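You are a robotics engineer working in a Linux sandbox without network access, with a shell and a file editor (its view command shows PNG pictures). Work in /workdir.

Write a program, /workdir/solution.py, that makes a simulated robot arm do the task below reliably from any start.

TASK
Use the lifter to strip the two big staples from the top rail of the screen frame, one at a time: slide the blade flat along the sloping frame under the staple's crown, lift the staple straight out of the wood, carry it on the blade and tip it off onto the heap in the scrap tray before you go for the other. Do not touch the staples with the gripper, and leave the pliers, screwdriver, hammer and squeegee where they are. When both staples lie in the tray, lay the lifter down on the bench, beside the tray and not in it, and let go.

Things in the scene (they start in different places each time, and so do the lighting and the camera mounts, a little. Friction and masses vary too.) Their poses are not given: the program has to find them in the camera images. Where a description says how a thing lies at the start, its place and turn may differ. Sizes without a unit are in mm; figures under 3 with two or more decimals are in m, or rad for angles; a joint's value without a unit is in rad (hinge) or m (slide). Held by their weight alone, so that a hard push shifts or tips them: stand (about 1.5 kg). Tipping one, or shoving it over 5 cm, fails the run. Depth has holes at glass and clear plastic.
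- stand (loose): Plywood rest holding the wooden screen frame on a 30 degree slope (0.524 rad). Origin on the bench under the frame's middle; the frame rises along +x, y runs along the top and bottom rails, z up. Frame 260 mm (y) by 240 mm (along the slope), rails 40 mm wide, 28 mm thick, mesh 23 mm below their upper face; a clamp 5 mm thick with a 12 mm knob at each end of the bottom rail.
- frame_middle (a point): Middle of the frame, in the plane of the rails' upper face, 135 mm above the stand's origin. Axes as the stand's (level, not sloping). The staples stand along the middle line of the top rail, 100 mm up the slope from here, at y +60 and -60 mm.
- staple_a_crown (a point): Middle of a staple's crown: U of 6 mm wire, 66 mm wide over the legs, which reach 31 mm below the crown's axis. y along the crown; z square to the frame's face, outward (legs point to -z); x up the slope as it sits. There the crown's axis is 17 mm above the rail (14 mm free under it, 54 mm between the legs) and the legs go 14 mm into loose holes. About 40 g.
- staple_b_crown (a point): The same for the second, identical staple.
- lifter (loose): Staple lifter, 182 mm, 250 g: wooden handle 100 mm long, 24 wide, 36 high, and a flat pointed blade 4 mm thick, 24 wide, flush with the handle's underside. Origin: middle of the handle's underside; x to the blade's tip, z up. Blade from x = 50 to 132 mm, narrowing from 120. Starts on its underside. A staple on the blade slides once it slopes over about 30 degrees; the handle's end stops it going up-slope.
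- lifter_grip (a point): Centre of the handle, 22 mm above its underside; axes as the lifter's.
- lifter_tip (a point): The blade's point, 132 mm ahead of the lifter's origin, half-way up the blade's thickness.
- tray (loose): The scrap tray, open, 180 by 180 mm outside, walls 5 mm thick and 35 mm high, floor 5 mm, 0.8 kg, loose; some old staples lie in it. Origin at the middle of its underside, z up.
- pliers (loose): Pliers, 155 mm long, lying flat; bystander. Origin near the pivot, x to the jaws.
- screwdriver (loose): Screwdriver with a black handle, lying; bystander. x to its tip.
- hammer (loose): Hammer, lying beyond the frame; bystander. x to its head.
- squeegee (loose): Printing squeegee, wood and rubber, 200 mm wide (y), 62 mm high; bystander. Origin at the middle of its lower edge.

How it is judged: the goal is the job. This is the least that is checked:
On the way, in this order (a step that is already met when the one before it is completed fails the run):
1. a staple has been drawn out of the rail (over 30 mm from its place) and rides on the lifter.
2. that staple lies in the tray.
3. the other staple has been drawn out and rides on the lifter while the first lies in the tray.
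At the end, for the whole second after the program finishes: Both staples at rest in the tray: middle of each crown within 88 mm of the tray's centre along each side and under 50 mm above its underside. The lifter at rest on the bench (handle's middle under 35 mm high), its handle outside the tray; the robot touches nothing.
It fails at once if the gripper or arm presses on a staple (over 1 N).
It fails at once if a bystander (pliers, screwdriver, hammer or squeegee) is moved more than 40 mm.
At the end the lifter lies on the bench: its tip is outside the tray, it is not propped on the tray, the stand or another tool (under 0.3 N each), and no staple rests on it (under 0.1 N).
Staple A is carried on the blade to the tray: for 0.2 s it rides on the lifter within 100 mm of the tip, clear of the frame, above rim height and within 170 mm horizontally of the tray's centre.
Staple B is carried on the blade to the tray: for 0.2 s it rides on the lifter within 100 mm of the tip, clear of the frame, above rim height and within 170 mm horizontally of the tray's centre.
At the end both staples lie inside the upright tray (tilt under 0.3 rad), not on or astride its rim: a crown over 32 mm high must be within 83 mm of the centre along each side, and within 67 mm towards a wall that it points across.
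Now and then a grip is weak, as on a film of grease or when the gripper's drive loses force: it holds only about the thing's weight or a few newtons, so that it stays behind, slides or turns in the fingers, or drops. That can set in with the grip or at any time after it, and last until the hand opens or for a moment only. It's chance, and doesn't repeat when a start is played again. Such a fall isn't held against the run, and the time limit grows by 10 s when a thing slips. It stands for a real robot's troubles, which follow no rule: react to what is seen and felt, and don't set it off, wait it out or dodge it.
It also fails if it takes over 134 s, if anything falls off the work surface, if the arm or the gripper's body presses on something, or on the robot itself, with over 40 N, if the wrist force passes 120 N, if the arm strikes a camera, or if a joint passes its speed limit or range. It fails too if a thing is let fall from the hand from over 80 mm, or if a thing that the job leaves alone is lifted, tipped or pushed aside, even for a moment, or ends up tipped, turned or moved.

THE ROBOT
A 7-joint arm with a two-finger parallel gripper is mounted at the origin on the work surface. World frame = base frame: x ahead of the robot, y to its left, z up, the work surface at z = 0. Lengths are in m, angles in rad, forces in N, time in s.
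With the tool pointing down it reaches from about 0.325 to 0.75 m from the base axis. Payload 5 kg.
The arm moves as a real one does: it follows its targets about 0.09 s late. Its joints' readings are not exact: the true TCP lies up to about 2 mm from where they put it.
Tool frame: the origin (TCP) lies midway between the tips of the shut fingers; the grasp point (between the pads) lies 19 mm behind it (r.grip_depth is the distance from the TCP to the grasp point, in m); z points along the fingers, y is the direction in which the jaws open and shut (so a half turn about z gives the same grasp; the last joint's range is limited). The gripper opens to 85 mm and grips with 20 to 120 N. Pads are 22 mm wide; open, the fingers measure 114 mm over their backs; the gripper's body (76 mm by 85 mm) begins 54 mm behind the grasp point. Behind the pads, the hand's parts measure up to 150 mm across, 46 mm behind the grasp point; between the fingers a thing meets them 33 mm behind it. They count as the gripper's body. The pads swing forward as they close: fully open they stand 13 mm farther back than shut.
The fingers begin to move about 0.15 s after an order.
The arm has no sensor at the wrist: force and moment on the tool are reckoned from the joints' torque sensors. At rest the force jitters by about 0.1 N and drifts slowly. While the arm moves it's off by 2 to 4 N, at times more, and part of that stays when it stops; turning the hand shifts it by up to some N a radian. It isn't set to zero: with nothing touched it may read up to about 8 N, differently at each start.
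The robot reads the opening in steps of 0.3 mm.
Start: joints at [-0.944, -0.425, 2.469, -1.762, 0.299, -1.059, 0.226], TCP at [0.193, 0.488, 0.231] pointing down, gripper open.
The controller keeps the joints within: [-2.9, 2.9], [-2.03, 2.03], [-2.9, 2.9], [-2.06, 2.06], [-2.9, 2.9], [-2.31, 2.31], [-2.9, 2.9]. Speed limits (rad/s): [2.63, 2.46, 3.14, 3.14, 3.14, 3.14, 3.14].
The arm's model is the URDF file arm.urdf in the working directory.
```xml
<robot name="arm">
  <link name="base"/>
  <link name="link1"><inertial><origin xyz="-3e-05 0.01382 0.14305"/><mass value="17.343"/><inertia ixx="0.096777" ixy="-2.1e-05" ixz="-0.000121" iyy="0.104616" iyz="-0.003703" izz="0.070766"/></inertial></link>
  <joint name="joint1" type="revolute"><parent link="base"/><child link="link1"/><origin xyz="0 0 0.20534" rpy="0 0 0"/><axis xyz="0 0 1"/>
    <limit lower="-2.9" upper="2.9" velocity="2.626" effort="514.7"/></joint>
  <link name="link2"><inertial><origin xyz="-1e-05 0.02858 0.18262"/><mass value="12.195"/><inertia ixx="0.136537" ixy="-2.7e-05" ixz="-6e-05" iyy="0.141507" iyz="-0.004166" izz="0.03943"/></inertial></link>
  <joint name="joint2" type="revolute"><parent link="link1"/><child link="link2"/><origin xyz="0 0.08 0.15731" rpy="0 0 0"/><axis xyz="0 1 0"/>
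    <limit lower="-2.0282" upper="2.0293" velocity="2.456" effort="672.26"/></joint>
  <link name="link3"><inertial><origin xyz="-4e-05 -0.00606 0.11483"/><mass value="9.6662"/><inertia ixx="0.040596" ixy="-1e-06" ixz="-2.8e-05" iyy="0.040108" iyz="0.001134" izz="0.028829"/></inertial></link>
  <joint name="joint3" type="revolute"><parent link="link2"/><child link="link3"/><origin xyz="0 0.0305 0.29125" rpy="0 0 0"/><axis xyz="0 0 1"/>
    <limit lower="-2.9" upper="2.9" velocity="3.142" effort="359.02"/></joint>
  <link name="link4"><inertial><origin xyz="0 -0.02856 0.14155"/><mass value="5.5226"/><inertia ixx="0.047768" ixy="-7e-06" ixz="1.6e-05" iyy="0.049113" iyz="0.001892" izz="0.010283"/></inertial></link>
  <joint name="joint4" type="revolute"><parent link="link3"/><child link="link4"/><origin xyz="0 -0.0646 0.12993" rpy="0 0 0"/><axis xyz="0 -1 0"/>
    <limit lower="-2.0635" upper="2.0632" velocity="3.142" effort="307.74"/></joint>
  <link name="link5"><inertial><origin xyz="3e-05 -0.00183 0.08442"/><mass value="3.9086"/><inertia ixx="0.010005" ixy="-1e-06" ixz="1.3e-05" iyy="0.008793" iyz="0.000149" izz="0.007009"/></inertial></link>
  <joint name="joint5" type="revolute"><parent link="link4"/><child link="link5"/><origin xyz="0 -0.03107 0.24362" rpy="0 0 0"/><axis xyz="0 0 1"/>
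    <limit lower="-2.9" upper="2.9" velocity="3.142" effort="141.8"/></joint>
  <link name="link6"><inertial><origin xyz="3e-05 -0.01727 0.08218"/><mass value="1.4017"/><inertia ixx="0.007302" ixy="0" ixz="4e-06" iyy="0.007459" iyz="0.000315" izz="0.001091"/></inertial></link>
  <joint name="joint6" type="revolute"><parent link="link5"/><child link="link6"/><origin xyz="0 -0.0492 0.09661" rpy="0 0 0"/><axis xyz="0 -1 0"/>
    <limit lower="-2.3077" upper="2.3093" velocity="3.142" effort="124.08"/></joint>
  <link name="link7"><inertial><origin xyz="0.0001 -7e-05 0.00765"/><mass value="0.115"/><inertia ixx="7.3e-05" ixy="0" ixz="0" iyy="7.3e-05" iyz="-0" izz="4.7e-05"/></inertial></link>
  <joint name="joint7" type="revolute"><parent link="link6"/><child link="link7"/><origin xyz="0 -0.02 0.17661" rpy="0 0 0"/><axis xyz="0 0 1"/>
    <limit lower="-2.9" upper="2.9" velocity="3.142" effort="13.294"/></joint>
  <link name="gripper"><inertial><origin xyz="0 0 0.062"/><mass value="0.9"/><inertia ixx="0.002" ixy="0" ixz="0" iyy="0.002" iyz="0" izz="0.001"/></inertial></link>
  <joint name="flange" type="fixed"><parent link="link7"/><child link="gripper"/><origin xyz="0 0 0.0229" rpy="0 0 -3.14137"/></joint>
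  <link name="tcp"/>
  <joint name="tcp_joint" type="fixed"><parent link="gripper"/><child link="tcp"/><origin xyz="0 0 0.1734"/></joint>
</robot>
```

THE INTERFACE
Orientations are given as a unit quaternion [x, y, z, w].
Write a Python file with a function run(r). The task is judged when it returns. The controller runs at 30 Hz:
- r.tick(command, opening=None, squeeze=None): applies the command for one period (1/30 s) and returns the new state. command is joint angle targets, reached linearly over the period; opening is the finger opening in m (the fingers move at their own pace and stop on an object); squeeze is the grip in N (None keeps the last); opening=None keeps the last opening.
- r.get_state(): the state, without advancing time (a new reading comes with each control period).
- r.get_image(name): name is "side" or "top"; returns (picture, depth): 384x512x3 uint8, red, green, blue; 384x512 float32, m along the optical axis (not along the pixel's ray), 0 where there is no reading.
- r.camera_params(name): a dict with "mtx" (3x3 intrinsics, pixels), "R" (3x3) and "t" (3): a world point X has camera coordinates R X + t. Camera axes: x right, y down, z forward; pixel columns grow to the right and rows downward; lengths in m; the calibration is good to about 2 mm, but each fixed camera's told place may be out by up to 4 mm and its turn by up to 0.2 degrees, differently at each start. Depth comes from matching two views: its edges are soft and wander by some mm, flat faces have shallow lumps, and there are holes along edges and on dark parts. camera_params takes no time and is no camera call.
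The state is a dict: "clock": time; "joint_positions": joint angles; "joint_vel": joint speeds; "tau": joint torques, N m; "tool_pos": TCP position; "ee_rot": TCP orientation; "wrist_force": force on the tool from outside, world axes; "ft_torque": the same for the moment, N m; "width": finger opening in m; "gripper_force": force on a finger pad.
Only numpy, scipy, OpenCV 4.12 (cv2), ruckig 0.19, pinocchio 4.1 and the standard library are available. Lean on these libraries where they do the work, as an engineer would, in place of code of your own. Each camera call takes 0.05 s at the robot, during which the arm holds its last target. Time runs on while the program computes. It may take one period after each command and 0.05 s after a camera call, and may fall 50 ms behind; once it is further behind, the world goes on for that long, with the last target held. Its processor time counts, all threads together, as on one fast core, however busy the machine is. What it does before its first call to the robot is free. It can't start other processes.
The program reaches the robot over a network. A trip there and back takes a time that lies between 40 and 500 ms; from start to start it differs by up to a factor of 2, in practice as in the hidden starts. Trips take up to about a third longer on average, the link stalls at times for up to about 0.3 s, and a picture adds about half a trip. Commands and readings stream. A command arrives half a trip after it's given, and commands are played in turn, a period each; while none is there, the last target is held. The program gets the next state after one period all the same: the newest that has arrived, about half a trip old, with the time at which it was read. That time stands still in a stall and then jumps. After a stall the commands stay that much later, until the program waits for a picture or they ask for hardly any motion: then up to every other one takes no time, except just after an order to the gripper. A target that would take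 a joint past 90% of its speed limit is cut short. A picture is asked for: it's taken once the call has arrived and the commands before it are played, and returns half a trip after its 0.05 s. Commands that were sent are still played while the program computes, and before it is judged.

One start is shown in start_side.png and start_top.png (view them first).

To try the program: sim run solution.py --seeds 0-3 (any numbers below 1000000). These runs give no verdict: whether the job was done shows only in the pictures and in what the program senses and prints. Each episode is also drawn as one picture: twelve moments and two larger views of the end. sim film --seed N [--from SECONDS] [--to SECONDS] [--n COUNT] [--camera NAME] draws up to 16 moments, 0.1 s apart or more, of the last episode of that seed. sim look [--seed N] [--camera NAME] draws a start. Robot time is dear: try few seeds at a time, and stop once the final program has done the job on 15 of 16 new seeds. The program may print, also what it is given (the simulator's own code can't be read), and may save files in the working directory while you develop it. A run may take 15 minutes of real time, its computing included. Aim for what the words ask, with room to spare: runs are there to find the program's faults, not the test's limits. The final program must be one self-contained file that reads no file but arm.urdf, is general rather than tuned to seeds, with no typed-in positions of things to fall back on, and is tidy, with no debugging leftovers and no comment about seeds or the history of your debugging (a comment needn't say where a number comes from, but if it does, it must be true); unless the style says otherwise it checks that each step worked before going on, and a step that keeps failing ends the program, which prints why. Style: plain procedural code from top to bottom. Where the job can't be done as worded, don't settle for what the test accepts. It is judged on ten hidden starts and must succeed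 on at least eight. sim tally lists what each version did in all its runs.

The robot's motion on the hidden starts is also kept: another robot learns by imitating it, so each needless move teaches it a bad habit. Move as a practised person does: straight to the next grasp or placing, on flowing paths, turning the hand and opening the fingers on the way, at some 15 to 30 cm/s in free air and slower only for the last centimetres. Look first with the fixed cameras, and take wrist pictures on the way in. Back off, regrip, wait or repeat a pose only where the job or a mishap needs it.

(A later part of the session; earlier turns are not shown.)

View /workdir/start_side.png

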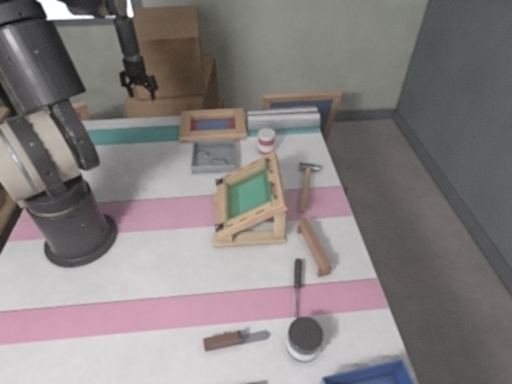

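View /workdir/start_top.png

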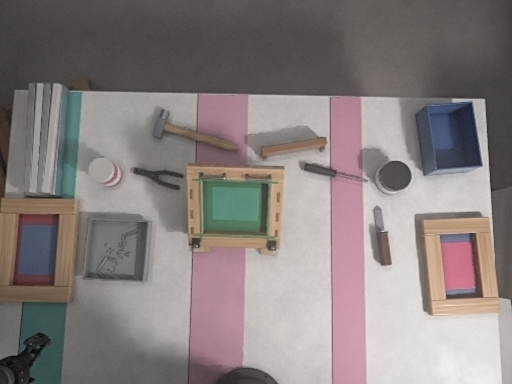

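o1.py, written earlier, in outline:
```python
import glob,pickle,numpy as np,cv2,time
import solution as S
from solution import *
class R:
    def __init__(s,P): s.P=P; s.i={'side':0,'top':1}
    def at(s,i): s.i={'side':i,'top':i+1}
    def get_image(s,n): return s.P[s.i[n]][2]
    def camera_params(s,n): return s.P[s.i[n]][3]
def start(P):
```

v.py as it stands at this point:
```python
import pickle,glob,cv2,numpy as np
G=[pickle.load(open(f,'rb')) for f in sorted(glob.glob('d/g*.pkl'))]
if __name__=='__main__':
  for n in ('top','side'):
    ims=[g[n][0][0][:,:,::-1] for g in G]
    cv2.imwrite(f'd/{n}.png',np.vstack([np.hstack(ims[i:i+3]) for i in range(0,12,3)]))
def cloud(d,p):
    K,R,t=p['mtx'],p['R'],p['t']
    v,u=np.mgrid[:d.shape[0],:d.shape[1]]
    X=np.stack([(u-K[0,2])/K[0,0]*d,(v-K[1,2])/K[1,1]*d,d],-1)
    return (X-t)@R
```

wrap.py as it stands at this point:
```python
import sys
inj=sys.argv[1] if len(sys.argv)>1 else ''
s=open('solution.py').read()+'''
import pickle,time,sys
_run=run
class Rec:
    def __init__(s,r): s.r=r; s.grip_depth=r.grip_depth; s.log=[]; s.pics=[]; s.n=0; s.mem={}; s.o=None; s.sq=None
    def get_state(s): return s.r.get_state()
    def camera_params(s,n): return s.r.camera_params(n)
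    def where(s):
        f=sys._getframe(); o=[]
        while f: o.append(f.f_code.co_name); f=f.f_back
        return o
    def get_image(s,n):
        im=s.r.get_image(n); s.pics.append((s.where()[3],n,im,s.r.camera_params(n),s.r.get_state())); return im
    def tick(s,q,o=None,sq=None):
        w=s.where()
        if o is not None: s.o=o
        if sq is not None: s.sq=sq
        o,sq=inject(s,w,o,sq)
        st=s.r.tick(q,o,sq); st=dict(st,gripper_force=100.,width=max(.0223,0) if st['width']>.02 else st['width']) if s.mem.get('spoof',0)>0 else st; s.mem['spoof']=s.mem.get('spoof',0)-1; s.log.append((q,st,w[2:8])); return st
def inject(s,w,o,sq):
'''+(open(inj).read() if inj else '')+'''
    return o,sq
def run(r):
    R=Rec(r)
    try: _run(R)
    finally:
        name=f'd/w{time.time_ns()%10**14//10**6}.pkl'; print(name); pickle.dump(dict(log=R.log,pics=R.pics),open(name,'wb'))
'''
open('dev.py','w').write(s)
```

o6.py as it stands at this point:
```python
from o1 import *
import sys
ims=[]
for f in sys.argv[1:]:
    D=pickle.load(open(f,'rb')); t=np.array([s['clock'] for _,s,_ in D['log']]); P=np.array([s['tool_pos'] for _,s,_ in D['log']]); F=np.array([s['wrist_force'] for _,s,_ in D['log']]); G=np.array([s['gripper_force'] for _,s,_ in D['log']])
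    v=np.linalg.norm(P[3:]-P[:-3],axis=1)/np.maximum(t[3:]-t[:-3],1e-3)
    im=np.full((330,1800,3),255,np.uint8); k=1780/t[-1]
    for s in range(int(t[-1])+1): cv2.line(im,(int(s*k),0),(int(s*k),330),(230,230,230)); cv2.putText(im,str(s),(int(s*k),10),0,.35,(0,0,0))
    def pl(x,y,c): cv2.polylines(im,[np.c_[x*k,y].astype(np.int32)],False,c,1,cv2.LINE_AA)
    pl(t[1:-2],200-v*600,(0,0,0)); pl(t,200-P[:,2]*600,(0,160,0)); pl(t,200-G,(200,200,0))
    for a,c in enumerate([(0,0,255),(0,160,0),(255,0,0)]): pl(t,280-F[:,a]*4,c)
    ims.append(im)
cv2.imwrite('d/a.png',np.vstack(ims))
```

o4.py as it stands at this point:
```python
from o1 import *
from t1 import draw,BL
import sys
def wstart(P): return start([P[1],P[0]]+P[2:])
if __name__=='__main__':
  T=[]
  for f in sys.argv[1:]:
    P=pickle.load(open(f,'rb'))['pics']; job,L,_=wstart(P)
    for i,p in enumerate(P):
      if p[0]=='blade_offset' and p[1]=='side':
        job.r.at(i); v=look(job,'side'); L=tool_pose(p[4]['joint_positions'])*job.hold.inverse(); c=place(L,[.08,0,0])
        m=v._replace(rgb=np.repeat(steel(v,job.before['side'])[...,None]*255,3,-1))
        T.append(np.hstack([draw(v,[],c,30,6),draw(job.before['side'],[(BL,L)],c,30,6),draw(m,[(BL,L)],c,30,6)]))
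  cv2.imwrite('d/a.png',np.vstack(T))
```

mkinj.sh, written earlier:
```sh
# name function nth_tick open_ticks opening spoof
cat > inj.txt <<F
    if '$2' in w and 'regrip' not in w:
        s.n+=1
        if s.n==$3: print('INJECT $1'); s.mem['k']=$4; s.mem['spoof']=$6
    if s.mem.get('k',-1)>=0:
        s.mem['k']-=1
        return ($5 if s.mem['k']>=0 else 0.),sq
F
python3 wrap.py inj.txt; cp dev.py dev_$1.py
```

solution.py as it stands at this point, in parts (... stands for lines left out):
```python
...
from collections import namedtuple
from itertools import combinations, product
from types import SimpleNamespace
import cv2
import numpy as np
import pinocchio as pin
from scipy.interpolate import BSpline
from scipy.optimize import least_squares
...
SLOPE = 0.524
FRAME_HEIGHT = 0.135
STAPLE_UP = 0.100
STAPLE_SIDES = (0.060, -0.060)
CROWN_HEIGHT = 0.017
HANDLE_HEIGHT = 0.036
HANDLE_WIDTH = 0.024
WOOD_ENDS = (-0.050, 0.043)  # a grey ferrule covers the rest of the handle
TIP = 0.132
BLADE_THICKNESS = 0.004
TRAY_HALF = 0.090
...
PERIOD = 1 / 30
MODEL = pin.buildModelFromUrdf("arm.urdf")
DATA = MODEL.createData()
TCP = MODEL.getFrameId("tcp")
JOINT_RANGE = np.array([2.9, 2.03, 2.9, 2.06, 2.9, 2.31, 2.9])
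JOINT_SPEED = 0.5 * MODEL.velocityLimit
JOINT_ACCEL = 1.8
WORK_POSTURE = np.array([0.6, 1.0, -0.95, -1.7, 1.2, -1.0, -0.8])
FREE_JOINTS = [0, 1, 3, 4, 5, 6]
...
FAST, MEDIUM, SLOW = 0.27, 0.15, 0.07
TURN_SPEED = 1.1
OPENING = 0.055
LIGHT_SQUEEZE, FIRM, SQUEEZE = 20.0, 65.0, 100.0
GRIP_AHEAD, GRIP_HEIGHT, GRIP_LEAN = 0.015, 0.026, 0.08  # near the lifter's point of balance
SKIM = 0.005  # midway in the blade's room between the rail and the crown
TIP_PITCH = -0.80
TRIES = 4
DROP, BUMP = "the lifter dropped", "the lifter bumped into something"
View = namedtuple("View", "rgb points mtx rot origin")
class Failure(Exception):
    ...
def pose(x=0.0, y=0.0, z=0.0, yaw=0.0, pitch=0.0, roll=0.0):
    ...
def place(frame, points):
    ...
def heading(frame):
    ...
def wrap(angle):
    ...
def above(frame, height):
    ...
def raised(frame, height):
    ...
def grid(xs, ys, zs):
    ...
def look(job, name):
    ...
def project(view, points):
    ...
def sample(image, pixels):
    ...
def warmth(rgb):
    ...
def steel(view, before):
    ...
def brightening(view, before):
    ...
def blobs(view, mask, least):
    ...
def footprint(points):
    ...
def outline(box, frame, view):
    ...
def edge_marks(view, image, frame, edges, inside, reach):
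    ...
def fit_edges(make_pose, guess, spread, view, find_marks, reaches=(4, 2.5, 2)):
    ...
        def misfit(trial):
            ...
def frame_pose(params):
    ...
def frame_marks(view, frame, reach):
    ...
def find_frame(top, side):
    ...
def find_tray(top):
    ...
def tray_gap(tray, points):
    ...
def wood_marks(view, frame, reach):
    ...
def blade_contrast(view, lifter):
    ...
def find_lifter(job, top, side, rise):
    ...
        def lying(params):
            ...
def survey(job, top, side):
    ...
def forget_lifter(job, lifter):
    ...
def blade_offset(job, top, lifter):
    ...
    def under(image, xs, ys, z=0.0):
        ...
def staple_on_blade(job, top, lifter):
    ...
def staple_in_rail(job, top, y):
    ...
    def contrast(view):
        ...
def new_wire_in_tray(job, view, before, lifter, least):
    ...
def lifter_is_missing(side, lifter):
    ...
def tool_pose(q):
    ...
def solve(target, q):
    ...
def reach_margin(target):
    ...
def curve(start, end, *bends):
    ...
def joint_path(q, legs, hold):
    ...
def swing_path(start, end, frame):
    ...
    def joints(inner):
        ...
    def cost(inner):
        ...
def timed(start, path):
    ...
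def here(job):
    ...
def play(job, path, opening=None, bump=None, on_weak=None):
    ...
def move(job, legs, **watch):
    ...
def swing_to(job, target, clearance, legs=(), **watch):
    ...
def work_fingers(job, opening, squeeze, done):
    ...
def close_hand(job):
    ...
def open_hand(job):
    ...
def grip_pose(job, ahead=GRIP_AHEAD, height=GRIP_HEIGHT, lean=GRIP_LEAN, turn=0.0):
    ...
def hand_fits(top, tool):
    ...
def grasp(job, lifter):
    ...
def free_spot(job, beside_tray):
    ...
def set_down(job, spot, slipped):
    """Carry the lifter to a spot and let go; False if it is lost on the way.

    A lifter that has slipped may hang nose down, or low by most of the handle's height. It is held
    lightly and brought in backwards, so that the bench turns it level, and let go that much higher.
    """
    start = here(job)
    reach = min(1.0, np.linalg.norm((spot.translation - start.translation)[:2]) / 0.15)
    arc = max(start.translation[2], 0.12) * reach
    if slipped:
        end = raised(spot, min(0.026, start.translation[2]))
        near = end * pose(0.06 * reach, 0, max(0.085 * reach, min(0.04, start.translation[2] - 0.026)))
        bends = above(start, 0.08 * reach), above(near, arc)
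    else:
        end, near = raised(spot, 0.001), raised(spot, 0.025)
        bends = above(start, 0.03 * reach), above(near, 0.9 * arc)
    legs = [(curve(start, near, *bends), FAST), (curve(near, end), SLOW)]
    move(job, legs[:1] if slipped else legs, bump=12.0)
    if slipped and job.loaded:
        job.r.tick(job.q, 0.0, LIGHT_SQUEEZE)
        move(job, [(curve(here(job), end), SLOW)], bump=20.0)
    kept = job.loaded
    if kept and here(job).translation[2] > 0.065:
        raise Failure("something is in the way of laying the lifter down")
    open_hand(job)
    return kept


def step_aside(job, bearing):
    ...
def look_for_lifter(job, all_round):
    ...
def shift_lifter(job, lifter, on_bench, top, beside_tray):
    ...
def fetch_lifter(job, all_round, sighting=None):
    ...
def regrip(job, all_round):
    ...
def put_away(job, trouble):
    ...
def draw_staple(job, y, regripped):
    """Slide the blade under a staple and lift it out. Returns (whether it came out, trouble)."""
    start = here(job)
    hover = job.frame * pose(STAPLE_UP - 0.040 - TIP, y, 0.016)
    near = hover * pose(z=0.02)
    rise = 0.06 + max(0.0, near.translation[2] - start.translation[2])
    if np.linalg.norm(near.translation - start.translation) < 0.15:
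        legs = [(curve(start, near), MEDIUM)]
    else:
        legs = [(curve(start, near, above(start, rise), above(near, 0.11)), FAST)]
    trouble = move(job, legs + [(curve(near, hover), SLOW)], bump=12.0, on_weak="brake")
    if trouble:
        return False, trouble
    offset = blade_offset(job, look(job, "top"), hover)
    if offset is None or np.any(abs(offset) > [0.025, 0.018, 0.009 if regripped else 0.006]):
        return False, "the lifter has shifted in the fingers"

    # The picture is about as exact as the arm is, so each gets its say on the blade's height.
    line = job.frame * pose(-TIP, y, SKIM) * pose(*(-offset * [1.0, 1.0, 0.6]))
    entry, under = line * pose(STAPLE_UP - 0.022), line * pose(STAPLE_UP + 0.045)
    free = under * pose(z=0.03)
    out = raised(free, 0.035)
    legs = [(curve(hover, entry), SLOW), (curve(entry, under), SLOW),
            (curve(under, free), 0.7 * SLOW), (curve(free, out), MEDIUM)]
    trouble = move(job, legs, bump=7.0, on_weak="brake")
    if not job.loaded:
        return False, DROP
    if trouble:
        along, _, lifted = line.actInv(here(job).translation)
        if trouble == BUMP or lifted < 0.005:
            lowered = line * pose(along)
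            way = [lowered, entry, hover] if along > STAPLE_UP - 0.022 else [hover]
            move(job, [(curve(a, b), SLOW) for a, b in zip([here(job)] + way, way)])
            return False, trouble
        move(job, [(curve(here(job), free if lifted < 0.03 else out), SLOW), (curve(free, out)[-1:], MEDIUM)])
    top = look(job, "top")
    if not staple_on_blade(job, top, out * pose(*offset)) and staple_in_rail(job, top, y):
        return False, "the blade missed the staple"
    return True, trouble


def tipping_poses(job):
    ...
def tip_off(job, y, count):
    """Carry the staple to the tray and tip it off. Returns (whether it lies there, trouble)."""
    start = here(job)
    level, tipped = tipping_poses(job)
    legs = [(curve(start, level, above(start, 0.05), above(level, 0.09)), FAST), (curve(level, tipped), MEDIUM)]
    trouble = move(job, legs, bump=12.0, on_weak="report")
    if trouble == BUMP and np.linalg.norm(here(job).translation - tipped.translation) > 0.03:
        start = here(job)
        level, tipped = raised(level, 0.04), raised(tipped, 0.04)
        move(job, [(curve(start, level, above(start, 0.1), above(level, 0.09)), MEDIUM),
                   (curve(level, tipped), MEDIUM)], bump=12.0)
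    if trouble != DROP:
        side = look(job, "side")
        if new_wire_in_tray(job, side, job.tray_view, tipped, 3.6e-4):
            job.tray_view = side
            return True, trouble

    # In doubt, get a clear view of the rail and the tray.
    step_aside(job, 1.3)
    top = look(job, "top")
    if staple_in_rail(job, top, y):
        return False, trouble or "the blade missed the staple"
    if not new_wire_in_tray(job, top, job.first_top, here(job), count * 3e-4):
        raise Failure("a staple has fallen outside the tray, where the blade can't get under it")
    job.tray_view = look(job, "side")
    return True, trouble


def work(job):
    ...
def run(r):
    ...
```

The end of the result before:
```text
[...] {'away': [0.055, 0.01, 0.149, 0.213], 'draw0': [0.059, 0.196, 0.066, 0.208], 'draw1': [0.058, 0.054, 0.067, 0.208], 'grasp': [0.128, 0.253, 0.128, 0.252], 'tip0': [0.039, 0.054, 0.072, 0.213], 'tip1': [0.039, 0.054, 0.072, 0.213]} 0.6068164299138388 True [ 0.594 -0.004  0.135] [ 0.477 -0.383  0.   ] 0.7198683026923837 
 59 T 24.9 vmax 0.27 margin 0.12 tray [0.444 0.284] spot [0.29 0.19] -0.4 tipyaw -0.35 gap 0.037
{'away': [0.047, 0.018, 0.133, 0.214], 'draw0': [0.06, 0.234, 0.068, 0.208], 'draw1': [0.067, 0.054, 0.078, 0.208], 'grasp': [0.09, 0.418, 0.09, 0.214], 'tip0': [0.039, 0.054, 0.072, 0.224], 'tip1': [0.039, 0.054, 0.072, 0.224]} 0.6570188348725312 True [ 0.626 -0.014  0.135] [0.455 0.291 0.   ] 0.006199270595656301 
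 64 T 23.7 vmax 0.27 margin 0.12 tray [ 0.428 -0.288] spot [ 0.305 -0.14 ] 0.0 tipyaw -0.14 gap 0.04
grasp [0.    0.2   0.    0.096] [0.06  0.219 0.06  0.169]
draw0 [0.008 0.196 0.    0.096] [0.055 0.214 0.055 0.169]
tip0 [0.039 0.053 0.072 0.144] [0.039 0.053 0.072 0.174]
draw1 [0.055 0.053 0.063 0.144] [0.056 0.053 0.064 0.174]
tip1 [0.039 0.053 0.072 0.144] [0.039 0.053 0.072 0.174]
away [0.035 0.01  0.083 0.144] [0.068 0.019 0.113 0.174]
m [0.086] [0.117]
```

```bash
cd /workdir; python3 - <<'E'
s=open('solution.py').read()
s=s.replace('''        end, near = raised(spot, 0.001), raised(spot, 0.025)
        bends = above(start, 0.03 * reach), above(near, 0.9 * arc)
    legs = [(curve(start, near, *bends), FAST), (curve(near, end), SLOW)]
    move(job, legs[:1] if slipped else legs, bump=12.0)
    if slipped and job.loaded:
        job.r.tick(job.q, 0.0, LIGHT_SQUEEZE)
        move(job, [(curve(here(job), end), SLOW)], bump=20.0)
''','''        near, low, end = raised(spot, 0.06), raised(spot, 0.02), raised(spot, 0.001)
        move(job, [(curve(start, near, above(start, 0.02), above(near, 0.07)), FAST),
                   (curve(near, low), MEDIUM), (curve(low, end), SLOW)], bump=12.0)
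''').replace('''    reach = min(1.0, np.linalg.norm((spot.translation - start.translation)[:2]) / 0.15)
    arc = max(start.translation[2], 0.12) * reach
    if slipped:
''','''    if slipped:
        reach = min(1.0, np.linalg.norm((spot.translation - start.translation)[:2]) / 0.15)
''').replace('''        bends = above(start, 0.08 * reach), above(near, arc)
''','''        bends = above(start, 0.08 * reach), above(near, max(start.translation[2], 0.12) * reach)
        move(job, [(curve(start, near, *bends), FAST)], bump=12.0)
        if job.loaded:
            job.r.tick(job.q, 0.0, LIGHT_SQUEEZE)
            move(job, [(curve(here(job), end), SLOW)], bump=20.0)
''')
open('solution.py','w').write(s)
E
python3 o3.py 0 71 | tail -2
cat > o9.py <<'E'
from o1 import *
from v import G
cv2.imwrite('d/a.png',G[48]['top'][0][0][:,:,::-1])
E
sh mkinj.sh a draw_staple 26 8 .034 0; sh mkinj.sh b draw_staple 85 8 .034 0; sh mkinj.sh c draw_staple 30 2 .0245 30
python3 wrap.py; sed 's/pose(-TIP, y, SKIM)/pose(-TIP, y, SKIM if regripped or y>0 else -.003)/' dev.py > dev_h.py; sed 's/job.tray_view, tipped, 3.6e-4):/job.tray_view, tipped, 3.6e-4) and 0:/' dev.py > dev_g.py
(for x in "a 28" "b 29" "c 30" "h 32" "g 33"; do set -- $x; sim run dev_$1.py --seeds $2-$2 > d/log_$1 2>&1 ; done; sim run dev.py --seeds 63-65 > d/log_z); cat d/log_? | sed -E 's/(\.[0-9]{3})[0-9]+/\1/g' | grep -v trayfit
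```

```text
away [0.035 0.011 0.083 0.144] [0.068 0.02  0.113 0.174]
m [0.086] [0.117]
seed 28: ran (62.73 s, 0.17 s of it while the program computed)
  peaks (forces smoothed over 0.04 s; joint_speed as a share of its limit): {'wrist_N': 41.67, 'joint_speed': 0.51}
  printed:
    INJECT a
    Staple 1: the grip weakened.
    blade [ 0.    3.46 -1.62  0.73 33.  ]
    on blade [0.27 0.58]
    tray 0.259 0.015
    blade [ 2.    0.42  3.16  0.77 34.  ]
    on blade [0.53 0.59]
    tray 0.126 0.012
    Both staples lie in the tray and the lifter lies beside it.
    d/w16207008.pkl
seed 28 drawn, picture: /workdir/pics/film_101_28.png
1 run
seed 29: ran (66.49 s, 0.38 s of it while the program computed)
  peaks (forces smoothed over 0.04 s; joint_speed as a share of its limit): {'wrist_N': 48.02, 'joint_speed': 0.39}
  printed:
    blade [-2.   -2.38 -5.07  0.78 34.  ]
    INJECT b
    Staple 1: the grip weakened.
    blade [-36.     0.14 -19.3    0.46  30.  ]
    Staple 1: the lifter has shifted in the fingers.
    blade [-4.   -1.07 -3.53  0.78 34.  ]
    on blade [0.23 0.54]
    tray 0.176 0.025
    blade [-3.    1.99  1.86  0.71 34.  ]
    on blade [0.15 0.29]
    tray 0.268 0.026
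    Both staples lie in the tray and the lifter lies beside it.
    d/w16281786.pkl
seed 29 drawn, picture: /workdir/pics/film_102_29.png
1 run
seed 30: stopped at 21.70 s: the force at the wrist passed 120 N (21.7 s, 0.15 s of it while the program computed)
  peaks (forces smoothed over 0.04 s; joint_speed as a share of its limit): {'wrist_N': 120.17, 'joint_speed': 0.51}
  printed:
    INJECT c
    blade [-4.    0.11 -3.18  0.71 34.  ]
    on blade [0.06 0.12]
    tray 0.187 0.014
    blade [-3.   -1.2  -2.44  0.7  34.  ]
    Staple 2: the lifter bumped into something.
    Stopped: something is in the way of laying the lifter down.
    d/w16311001.pkl
seed 30 drawn, picture: /workdir/pics/film_103_30.png
1 run
seed 33: ran (41.02 s, 0.17 s of it while the program computed)
  peaks (forces smoothed over 0.04 s; joint_speed as a share of its limit): {'wrist_N': 35.19, 'joint_speed': 0.46}
  printed:
    blade [-1.   -2.86 -2.31  0.76 32.  ]
    on blade [0.3  0.59]
    tray 0.116 0.026
    rail 0.017 0.080
    tray 0.278 0.021
    blade [-2.    1.13 -3.13  0.73 34.  ]
    on blade [0.16 0.27]
    tray 0.196 0.028
    rail 0.021 0.063
    tray 0.246 0.025
    Both staples lie in the tray and the lifter lies beside it.
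    d/w16401995.pkl
seed 33 drawn, picture: /workdir/pics/film_105_33.png
1 run
seed 32: ran (52.38 s, 0.37 s of it while the program computed)
  peaks (forces smoothed over 0.04 s; joint_speed as a share of its limit): {'wrist_N': 37.5, 'joint_speed': 0.44}
  printed:
    blade [-6.    3.96 -1.61  0.75 34.  ]
    Staple 1: the lifter bumped into something.
    blade [ 1.    4.37 -2.39  0.76 34.  ]
    on blade [0.24 0.52]
    tray 0.163 0.027
    blade [ 1.    7.84 -0.95  0.75 34.  ]
    on blade [0.26 0.26]
    tray 0.175 0.021
    Both staples lie in the tray and the lifter lies beside it.
    d/w16361572.pkl
seed 32 drawn, picture: /workdir/pics/film_104_32.png
1 run
seed 63: ran (45.03 s, 0.17 s of it while the program computed)
  peaks (forces smoothed over 0.04 s; joint_speed as a share of its limit): {'wrist_N': 34.14, 'joint_speed': 0.5}
  printed:
    blade [ 0.   -0.38 -0.53  0.65 32.  ]
    on blade [0.32 0.43]
    tray 0.214 0.014
    blade [-1.   -3.08 -1.27  0.64 34.  ]
    on blade [0.34 0.34]
    tray 0.140 0.014
    Both staples lie in the tray and the lifter lies beside it.
    d/w16447470.pkl
seed 64: ran (34.03 s, 0.17 s of it while the program computed)
  peaks (forces smoothed over 0.04 s; joint_speed as a share of its limit): {'wrist_N': 29.35, 'joint_speed': 0.5}
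  printed:
    Staple 1: the grip weakened.
    blade [ 1.    1.98  0.45  0.75 34.  ]
    on blade [0.09 0.24]
    tray 0.152 0.011
    blade [-2.   -0.53 -3.64  0.79 34.  ]
    on blade [0.15 0.62]
    tray 0.201 0.014
    Both staples lie in the tray and the lifter lies beside it.
    d/w16438761.pkl
seed 65: ran (30.36 s, 0.17 s of it while the program computed)
  peaks (forces smoothed over 0.04 s; joint_speed as a share of its limit): {'wrist_N': 33.78, 'joint_speed': 0.44}
  printed:
    blade [ 1.    0.78 -0.5   0.77 34.  ]
    on blade [0.47 0.48]
    tray 0.109 0.029
    blade [ 1.    2.62 -1.13  0.74 33.  ]
    on blade [0.4  0.44]
    tray 0.088 0.027
    Both staples lie in the tray and the lifter lies beside it.
    d/w16432864.pkl
seed 63 drawn, picture: /workdir/pics/film_108_63.png
seed 64 drawn, picture: /workdir/pics/film_108_64.png
seed 65 drawn, picture: /workdir/pics/film_108_65.png
3 run
```

```bash
cd /workdir; sim film --seed 30 --from 18 --to 21.7 --n 16; python3 o6.py d/w16311001.pkl d/w16281786.pkl d/w16207008.pkl d/w16361572.pkl d/w16447470.pkl; cat > o9.py <<'E'
from o4 import *
D=pickle.load(open('d/w16311001.pkl','rb')); job,L,_=wstart(D['pics']); print(job.frame.translation)
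for q,s,w in D['log'][-120::2]:
    print(round(s['clock'],2),w[:2],place(job.frame.inverse()*tool_pose(q)*job.hold.inverse(),[TIP,0,0]).round(4)*1000,place(job.frame.inverse()*tool_pose(s['joint_positions'])*job.hold.inverse(),[TIP,0,0]).round(4)*1000,(s['wrist_force']@job.frame.rotation).round(1),round(s['gripper_force']),s['width'])
E
python3 o9.py
```

View /workdir/d/a.png

View /workdir/pics/film_103_30.png

```text
picture: /workdir/pics/part_4_30.png
trayfit 0.010686164
[0.545 0.023 0.135]
17.1 ['play', 'move'] [ 60. -60.  16.] [ 57.8 -59.8  22.4] [ 1.5 -2.1 -0.5] 102 0.021762
17.58 ['play', 'move'] [ 60. -60.  16.] [ 61.  -59.4  17. ] [ 0.8 -1.   0.2] 102 0.021762
17.67 ['play', 'move'] [ 60.3 -60.   15.9] [ 60.9 -59.5  16.9] [ 0.6 -1.1  0.5] 102 0.021762
17.73 ['play', 'move'] [ 61.2 -59.9  15.5] [ 60.7 -59.6  16.7] [ 1.3 -0.7  0.5] 102 0.021762
17.8 ['play', 'move'] [ 62.8 -59.9  14.7] [ 60.4 -59.8  16.4] [ 0.2 -1.2  0.7] 102 0.021762
17.86 ['play', 'move'] [ 65.4 -59.7  13.6] [ 60.2 -59.9  16.2] [ 0.6 -1.1 -0.2] 102 0.021762
17.93 ['play', 'move'] [ 68.9 -59.6  12. ] [ 60.3 -59.9  16. ] [ 0.9 -1.5  0. ] 102 0.021762
17.99 ['play', 'move'] [ 72.8 -59.3  10.4] [ 60.9 -59.9  15.9] [ 1.  -1.4 -0.1] 102 0.021762
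18.06 ['play', 'move'] [ 77.1 -59.1   8.8] [ 62.2 -59.8  15.5] [ 0.6 -1.7  0.2] 102 0.021762
18.12 ['play', 'move'] [ 81.5 -59.    7.7] [ 63.8 -59.8  14.9] [-0.  -1.  -0.6] 102 0.021762
18.12 ['play', 'move'] [ 86.  -58.9   6.9] [ 63.8 -59.8  14.9] [-0.  -1.  -0.6] 102 0.021762
18.12 ['play', 'move'] [ 90.6 -58.8   6.5] [ 63.8 -59.8  14.9] [-0.  -1.  -0.6] 102 0.021762
18.32 ['play', 'move'] [ 95.2 -58.8   6.4] [ 73.8 -59.2  10.1] [-1.5 -1.5  4.6] 103 0.021762
18.38 ['play', 'move'] [ 99.9 -58.8   6.4] [ 74.2 -59.1   8.8] [ 7.5  0.5 17.9] 105 0.021762
18.45 ['play', 'move'] [104.6 -58.8   6.4] [ 74.2 -59.3   8.2] [ 1.3 -0.3  3.9] 103 0.021762
18.52 ['play', 'move'] [109.  -58.8   6.4] [ 76.  -59.5   8.1] [-3.3 -2.5  3.1] 103 0.021762
18.57 ['play', 'move'] [112.2 -58.8   6.4] [ 79.5 -59.3   7.9] [-3.6 -3.   7.5] 103 0.021762
18.66 ['play', 'move'] [114.2 -58.8   6.4] [ 85.5 -58.9   7.1] [-4.4 -0.5 10.6] 104 0.021762
18.73 ['play', 'move'] [115.1 -58.8   6.4] [ 90.  -59.    6.4] [-3.2 -0.1  9.9] 103 0.021762
18.79 ['play', 'move'] [114.9 -58.8   6.4] [ 94.3 -59.    6. ] [-5.1 -0.9  9. ] 103 0.021762
18.86 ['play', 'move'] [114.4 -58.8   6.4] [ 98.9 -58.9   5.9] [-2.9 -2.1  9.2] 103 0.021762
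18.93 ['play', 'move'] [113.1 -58.8   6.4] [103.7 -58.8   6. ] [-2.8 -2.4  9.1] 103 0.021762
18.99 ['play', 'move'] [110.8 -58.8   6.4] [108.3 -58.6   6.1] [-3.1 -2.8  5.6] 103 0.021762
19.06 ['play', 'move'] [107.5 -58.8   6.4] [112.4 -58.6   6.3] [ 0.8 -2.4 -0.9] 102 0.021762
19.12 ['play', 'move'] [103.4 -58.8   6.4] [114.4 -58.6   6.3] [ 1.5 -1.9 -1. ] 102 0.021762
19.19 ['play', 'move'] [ 98.9 -58.8   6.4] [115.  -58.7   6.2] [ 1.  -2.1 -1.2] 102 0.021762
19.26 ['play', 'move'] [ 94.2 -58.8   6.4] [115.  -58.8   6.2] [ 0.7 -2.3 -0.9] 102 0.021762
19.32 ['play', 'move'] [ 89.6 -58.8   6.6] [113.9 -58.7   6.1] [ 1.7 -3.4 -0.9] 102 0.021762
19.39 ['play', 'move'] [ 85.  -58.9   7.1] [111.7 -58.6   6. ] [ 1.8 -2.3 -0.6] 102 0.021762
19.46 ['play', 'move'] [ 80.6 -59.    7.9] [108.7 -59.    6. ] [ 1.8 -0.9 -2.1] 102 0.021762
19.52 ['play', 'move'] [ 76.2 -59.2   9.2] [107.1 -59.5   6.4] [31.8  2.1 14.4] 104 0.021762
19.58 ['play', 'move'] [ 72.  -59.4  10.7] [106.3 -59.5   7.1] [50.2  2.3 25.8] 106 0.021762
19.66 ['play', 'move'] [ 68.1 -59.6  12.4] [104.3 -59.7   8.3] [68.3  3.4 39.7] 108 0.021762
19.73 ['play', 'move'] [ 64.8 -59.8  13.8] [100.  -59.8   8.9] [15.8  1.2 -5.3] 102 0.021762
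19.79 ['play', 'move'] [ 62.4 -59.9  14.9] [ 90.6 -59.9   8.4] [48.1 -2.2 35.7] 107 0.021762
19.85 ['play', 'move'] [ 60.9 -60.   15.6] [ 89.9 -60.2   9.1] [60.6  1.  31.5] 107 0.021762
19.93 ['play', 'move'] [ 60.2 -60.   15.9] [ 87.7 -60.5  10.7] [81.   3.7 48.8] 109 0.021762
19.99 ['play', 'move'] [ 60. -60.  16.] [ 85.1 -61.   12.4] [86.5  4.5 52.5] 110 0.021762
20.05 ['play', 'move'] [ 60. -60.  16.] [ 82.2 -61.4  14.3] [87.4  3.9 53.8] 110 0.021762
20.12 ['play', 'move'] [ 60.1 -59.8  16.1] [ 72.7 -61.1  15.3] [ 5.7 -4.1  6.1] 104 0.021762
20.19 ['play', 'move'] [ 60.5 -59.   16.5] [ 67.9 -61.3  16.2] [36.3  0.5 17.3] 105 0.021762
20.25 ['play', 'move'] [ 61.3 -56.8  17.4] [ 66.7 -61.2  16.9] [34.8  0.  16.7] 105 0.021762
20.32 ['play', 'move'] [ 62.4 -53.7  18.8] [ 65.9 -61.2  17.4] [36.8  0.9 17.1] 105 0.021762
20.39 ['play', 'move'] [ 63.2 -50.9  20.2] [ 65.4 -61.2  17.7] [38.8  1.7 17.8] 105 0.021762
20.46 ['play', 'move'] [ 63.6 -49.1  21.2] [ 65.4 -61.2  17.7] [39.4  1.4 18.1] 105 0.021762
20.52 ['set_down', 'regrip'] [ 63.7 -48.7  21.4] [ 65.3 -61.2  17.7] [40.2  6.6 20.5] 105 0.021762
20.58 ['play', 'move'] [ 63.6 -48.7  21.3] [ 63.8 -60.7  17.6] [19.2 -1.1 -4.8] 102 0.021762
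20.67 ['play', 'move'] [ 63.  -48.6  21.2] [ 61.  -58.4  17.6] [ 9.9 -2.2 -2.2] 102 0.021762
20.73 ['play', 'move'] [ 61.7 -48.5  20.8] [ 61.1 -55.6  18.3] [ 3.9 -1.8 -1.8] 102 0.021762
20.79 ['play', 'move'] [ 59.4 -48.3  20.3] [ 61.8 -52.6  19.6] [ 2.5 -2.3 -1.4] 102 0.021762
20.85 ['play', 'move'] [ 56.1 -48.   19.4] [ 63.  -50.8  20.9] [ 3.1 -0.9 -2.1] 102 0.021762
20.93 ['play', 'move'] [ 51.9 -47.6  18.4] [ 64.2 -49.6  22. ] [ 1.9 -0.3 -2.7] 102 0.021762
20.98 ['play', 'move'] [ 47.3 -47.2  17.4] [ 64.  -49.4  22.1] [ 1.4 -0.7 -2.7] 102 0.021762
21.07 ['play', 'move'] [ 42.6 -46.7  16.3] [ 62.9 -48.5  21.7] [ 1.9 -0.7 -1.7] 102 0.021762
21.12 ['play', 'move'] [ 37.7 -46.3  15.2] [ 61.6 -47.6  21.1] [ 2.1 -1.8 -1.5] 102 0.021762
21.19 ['play', 'move'] [ 32.8 -45.9  14.2] [ 59.9 -46.9  20.4] [21.9  5.9  6.6] 103 0.021762
21.25 ['play', 'move'] [ 27.8 -45.4  13.1] [ 58.7 -46.2  19.7] [22.1  6.   7.1] 103 0.021762
21.32 ['play', 'move'] [ 23.8 -45.1  12.3] [ 55.5 -46.1  18.8] [41.   6.6 20.4] 106 0.021762
21.39 ['play', 'move'] [ 21.  -44.9  11.7] [ 52.6 -45.8  17.9] [17.8 -1.3  3.3] 103 0.021762
21.46 ['play', 'move'] [ 19.4 -44.7  11.4] [ 47.4 -45.9  17. ] [59.7 13.4 42.8] 109 0.021762
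```

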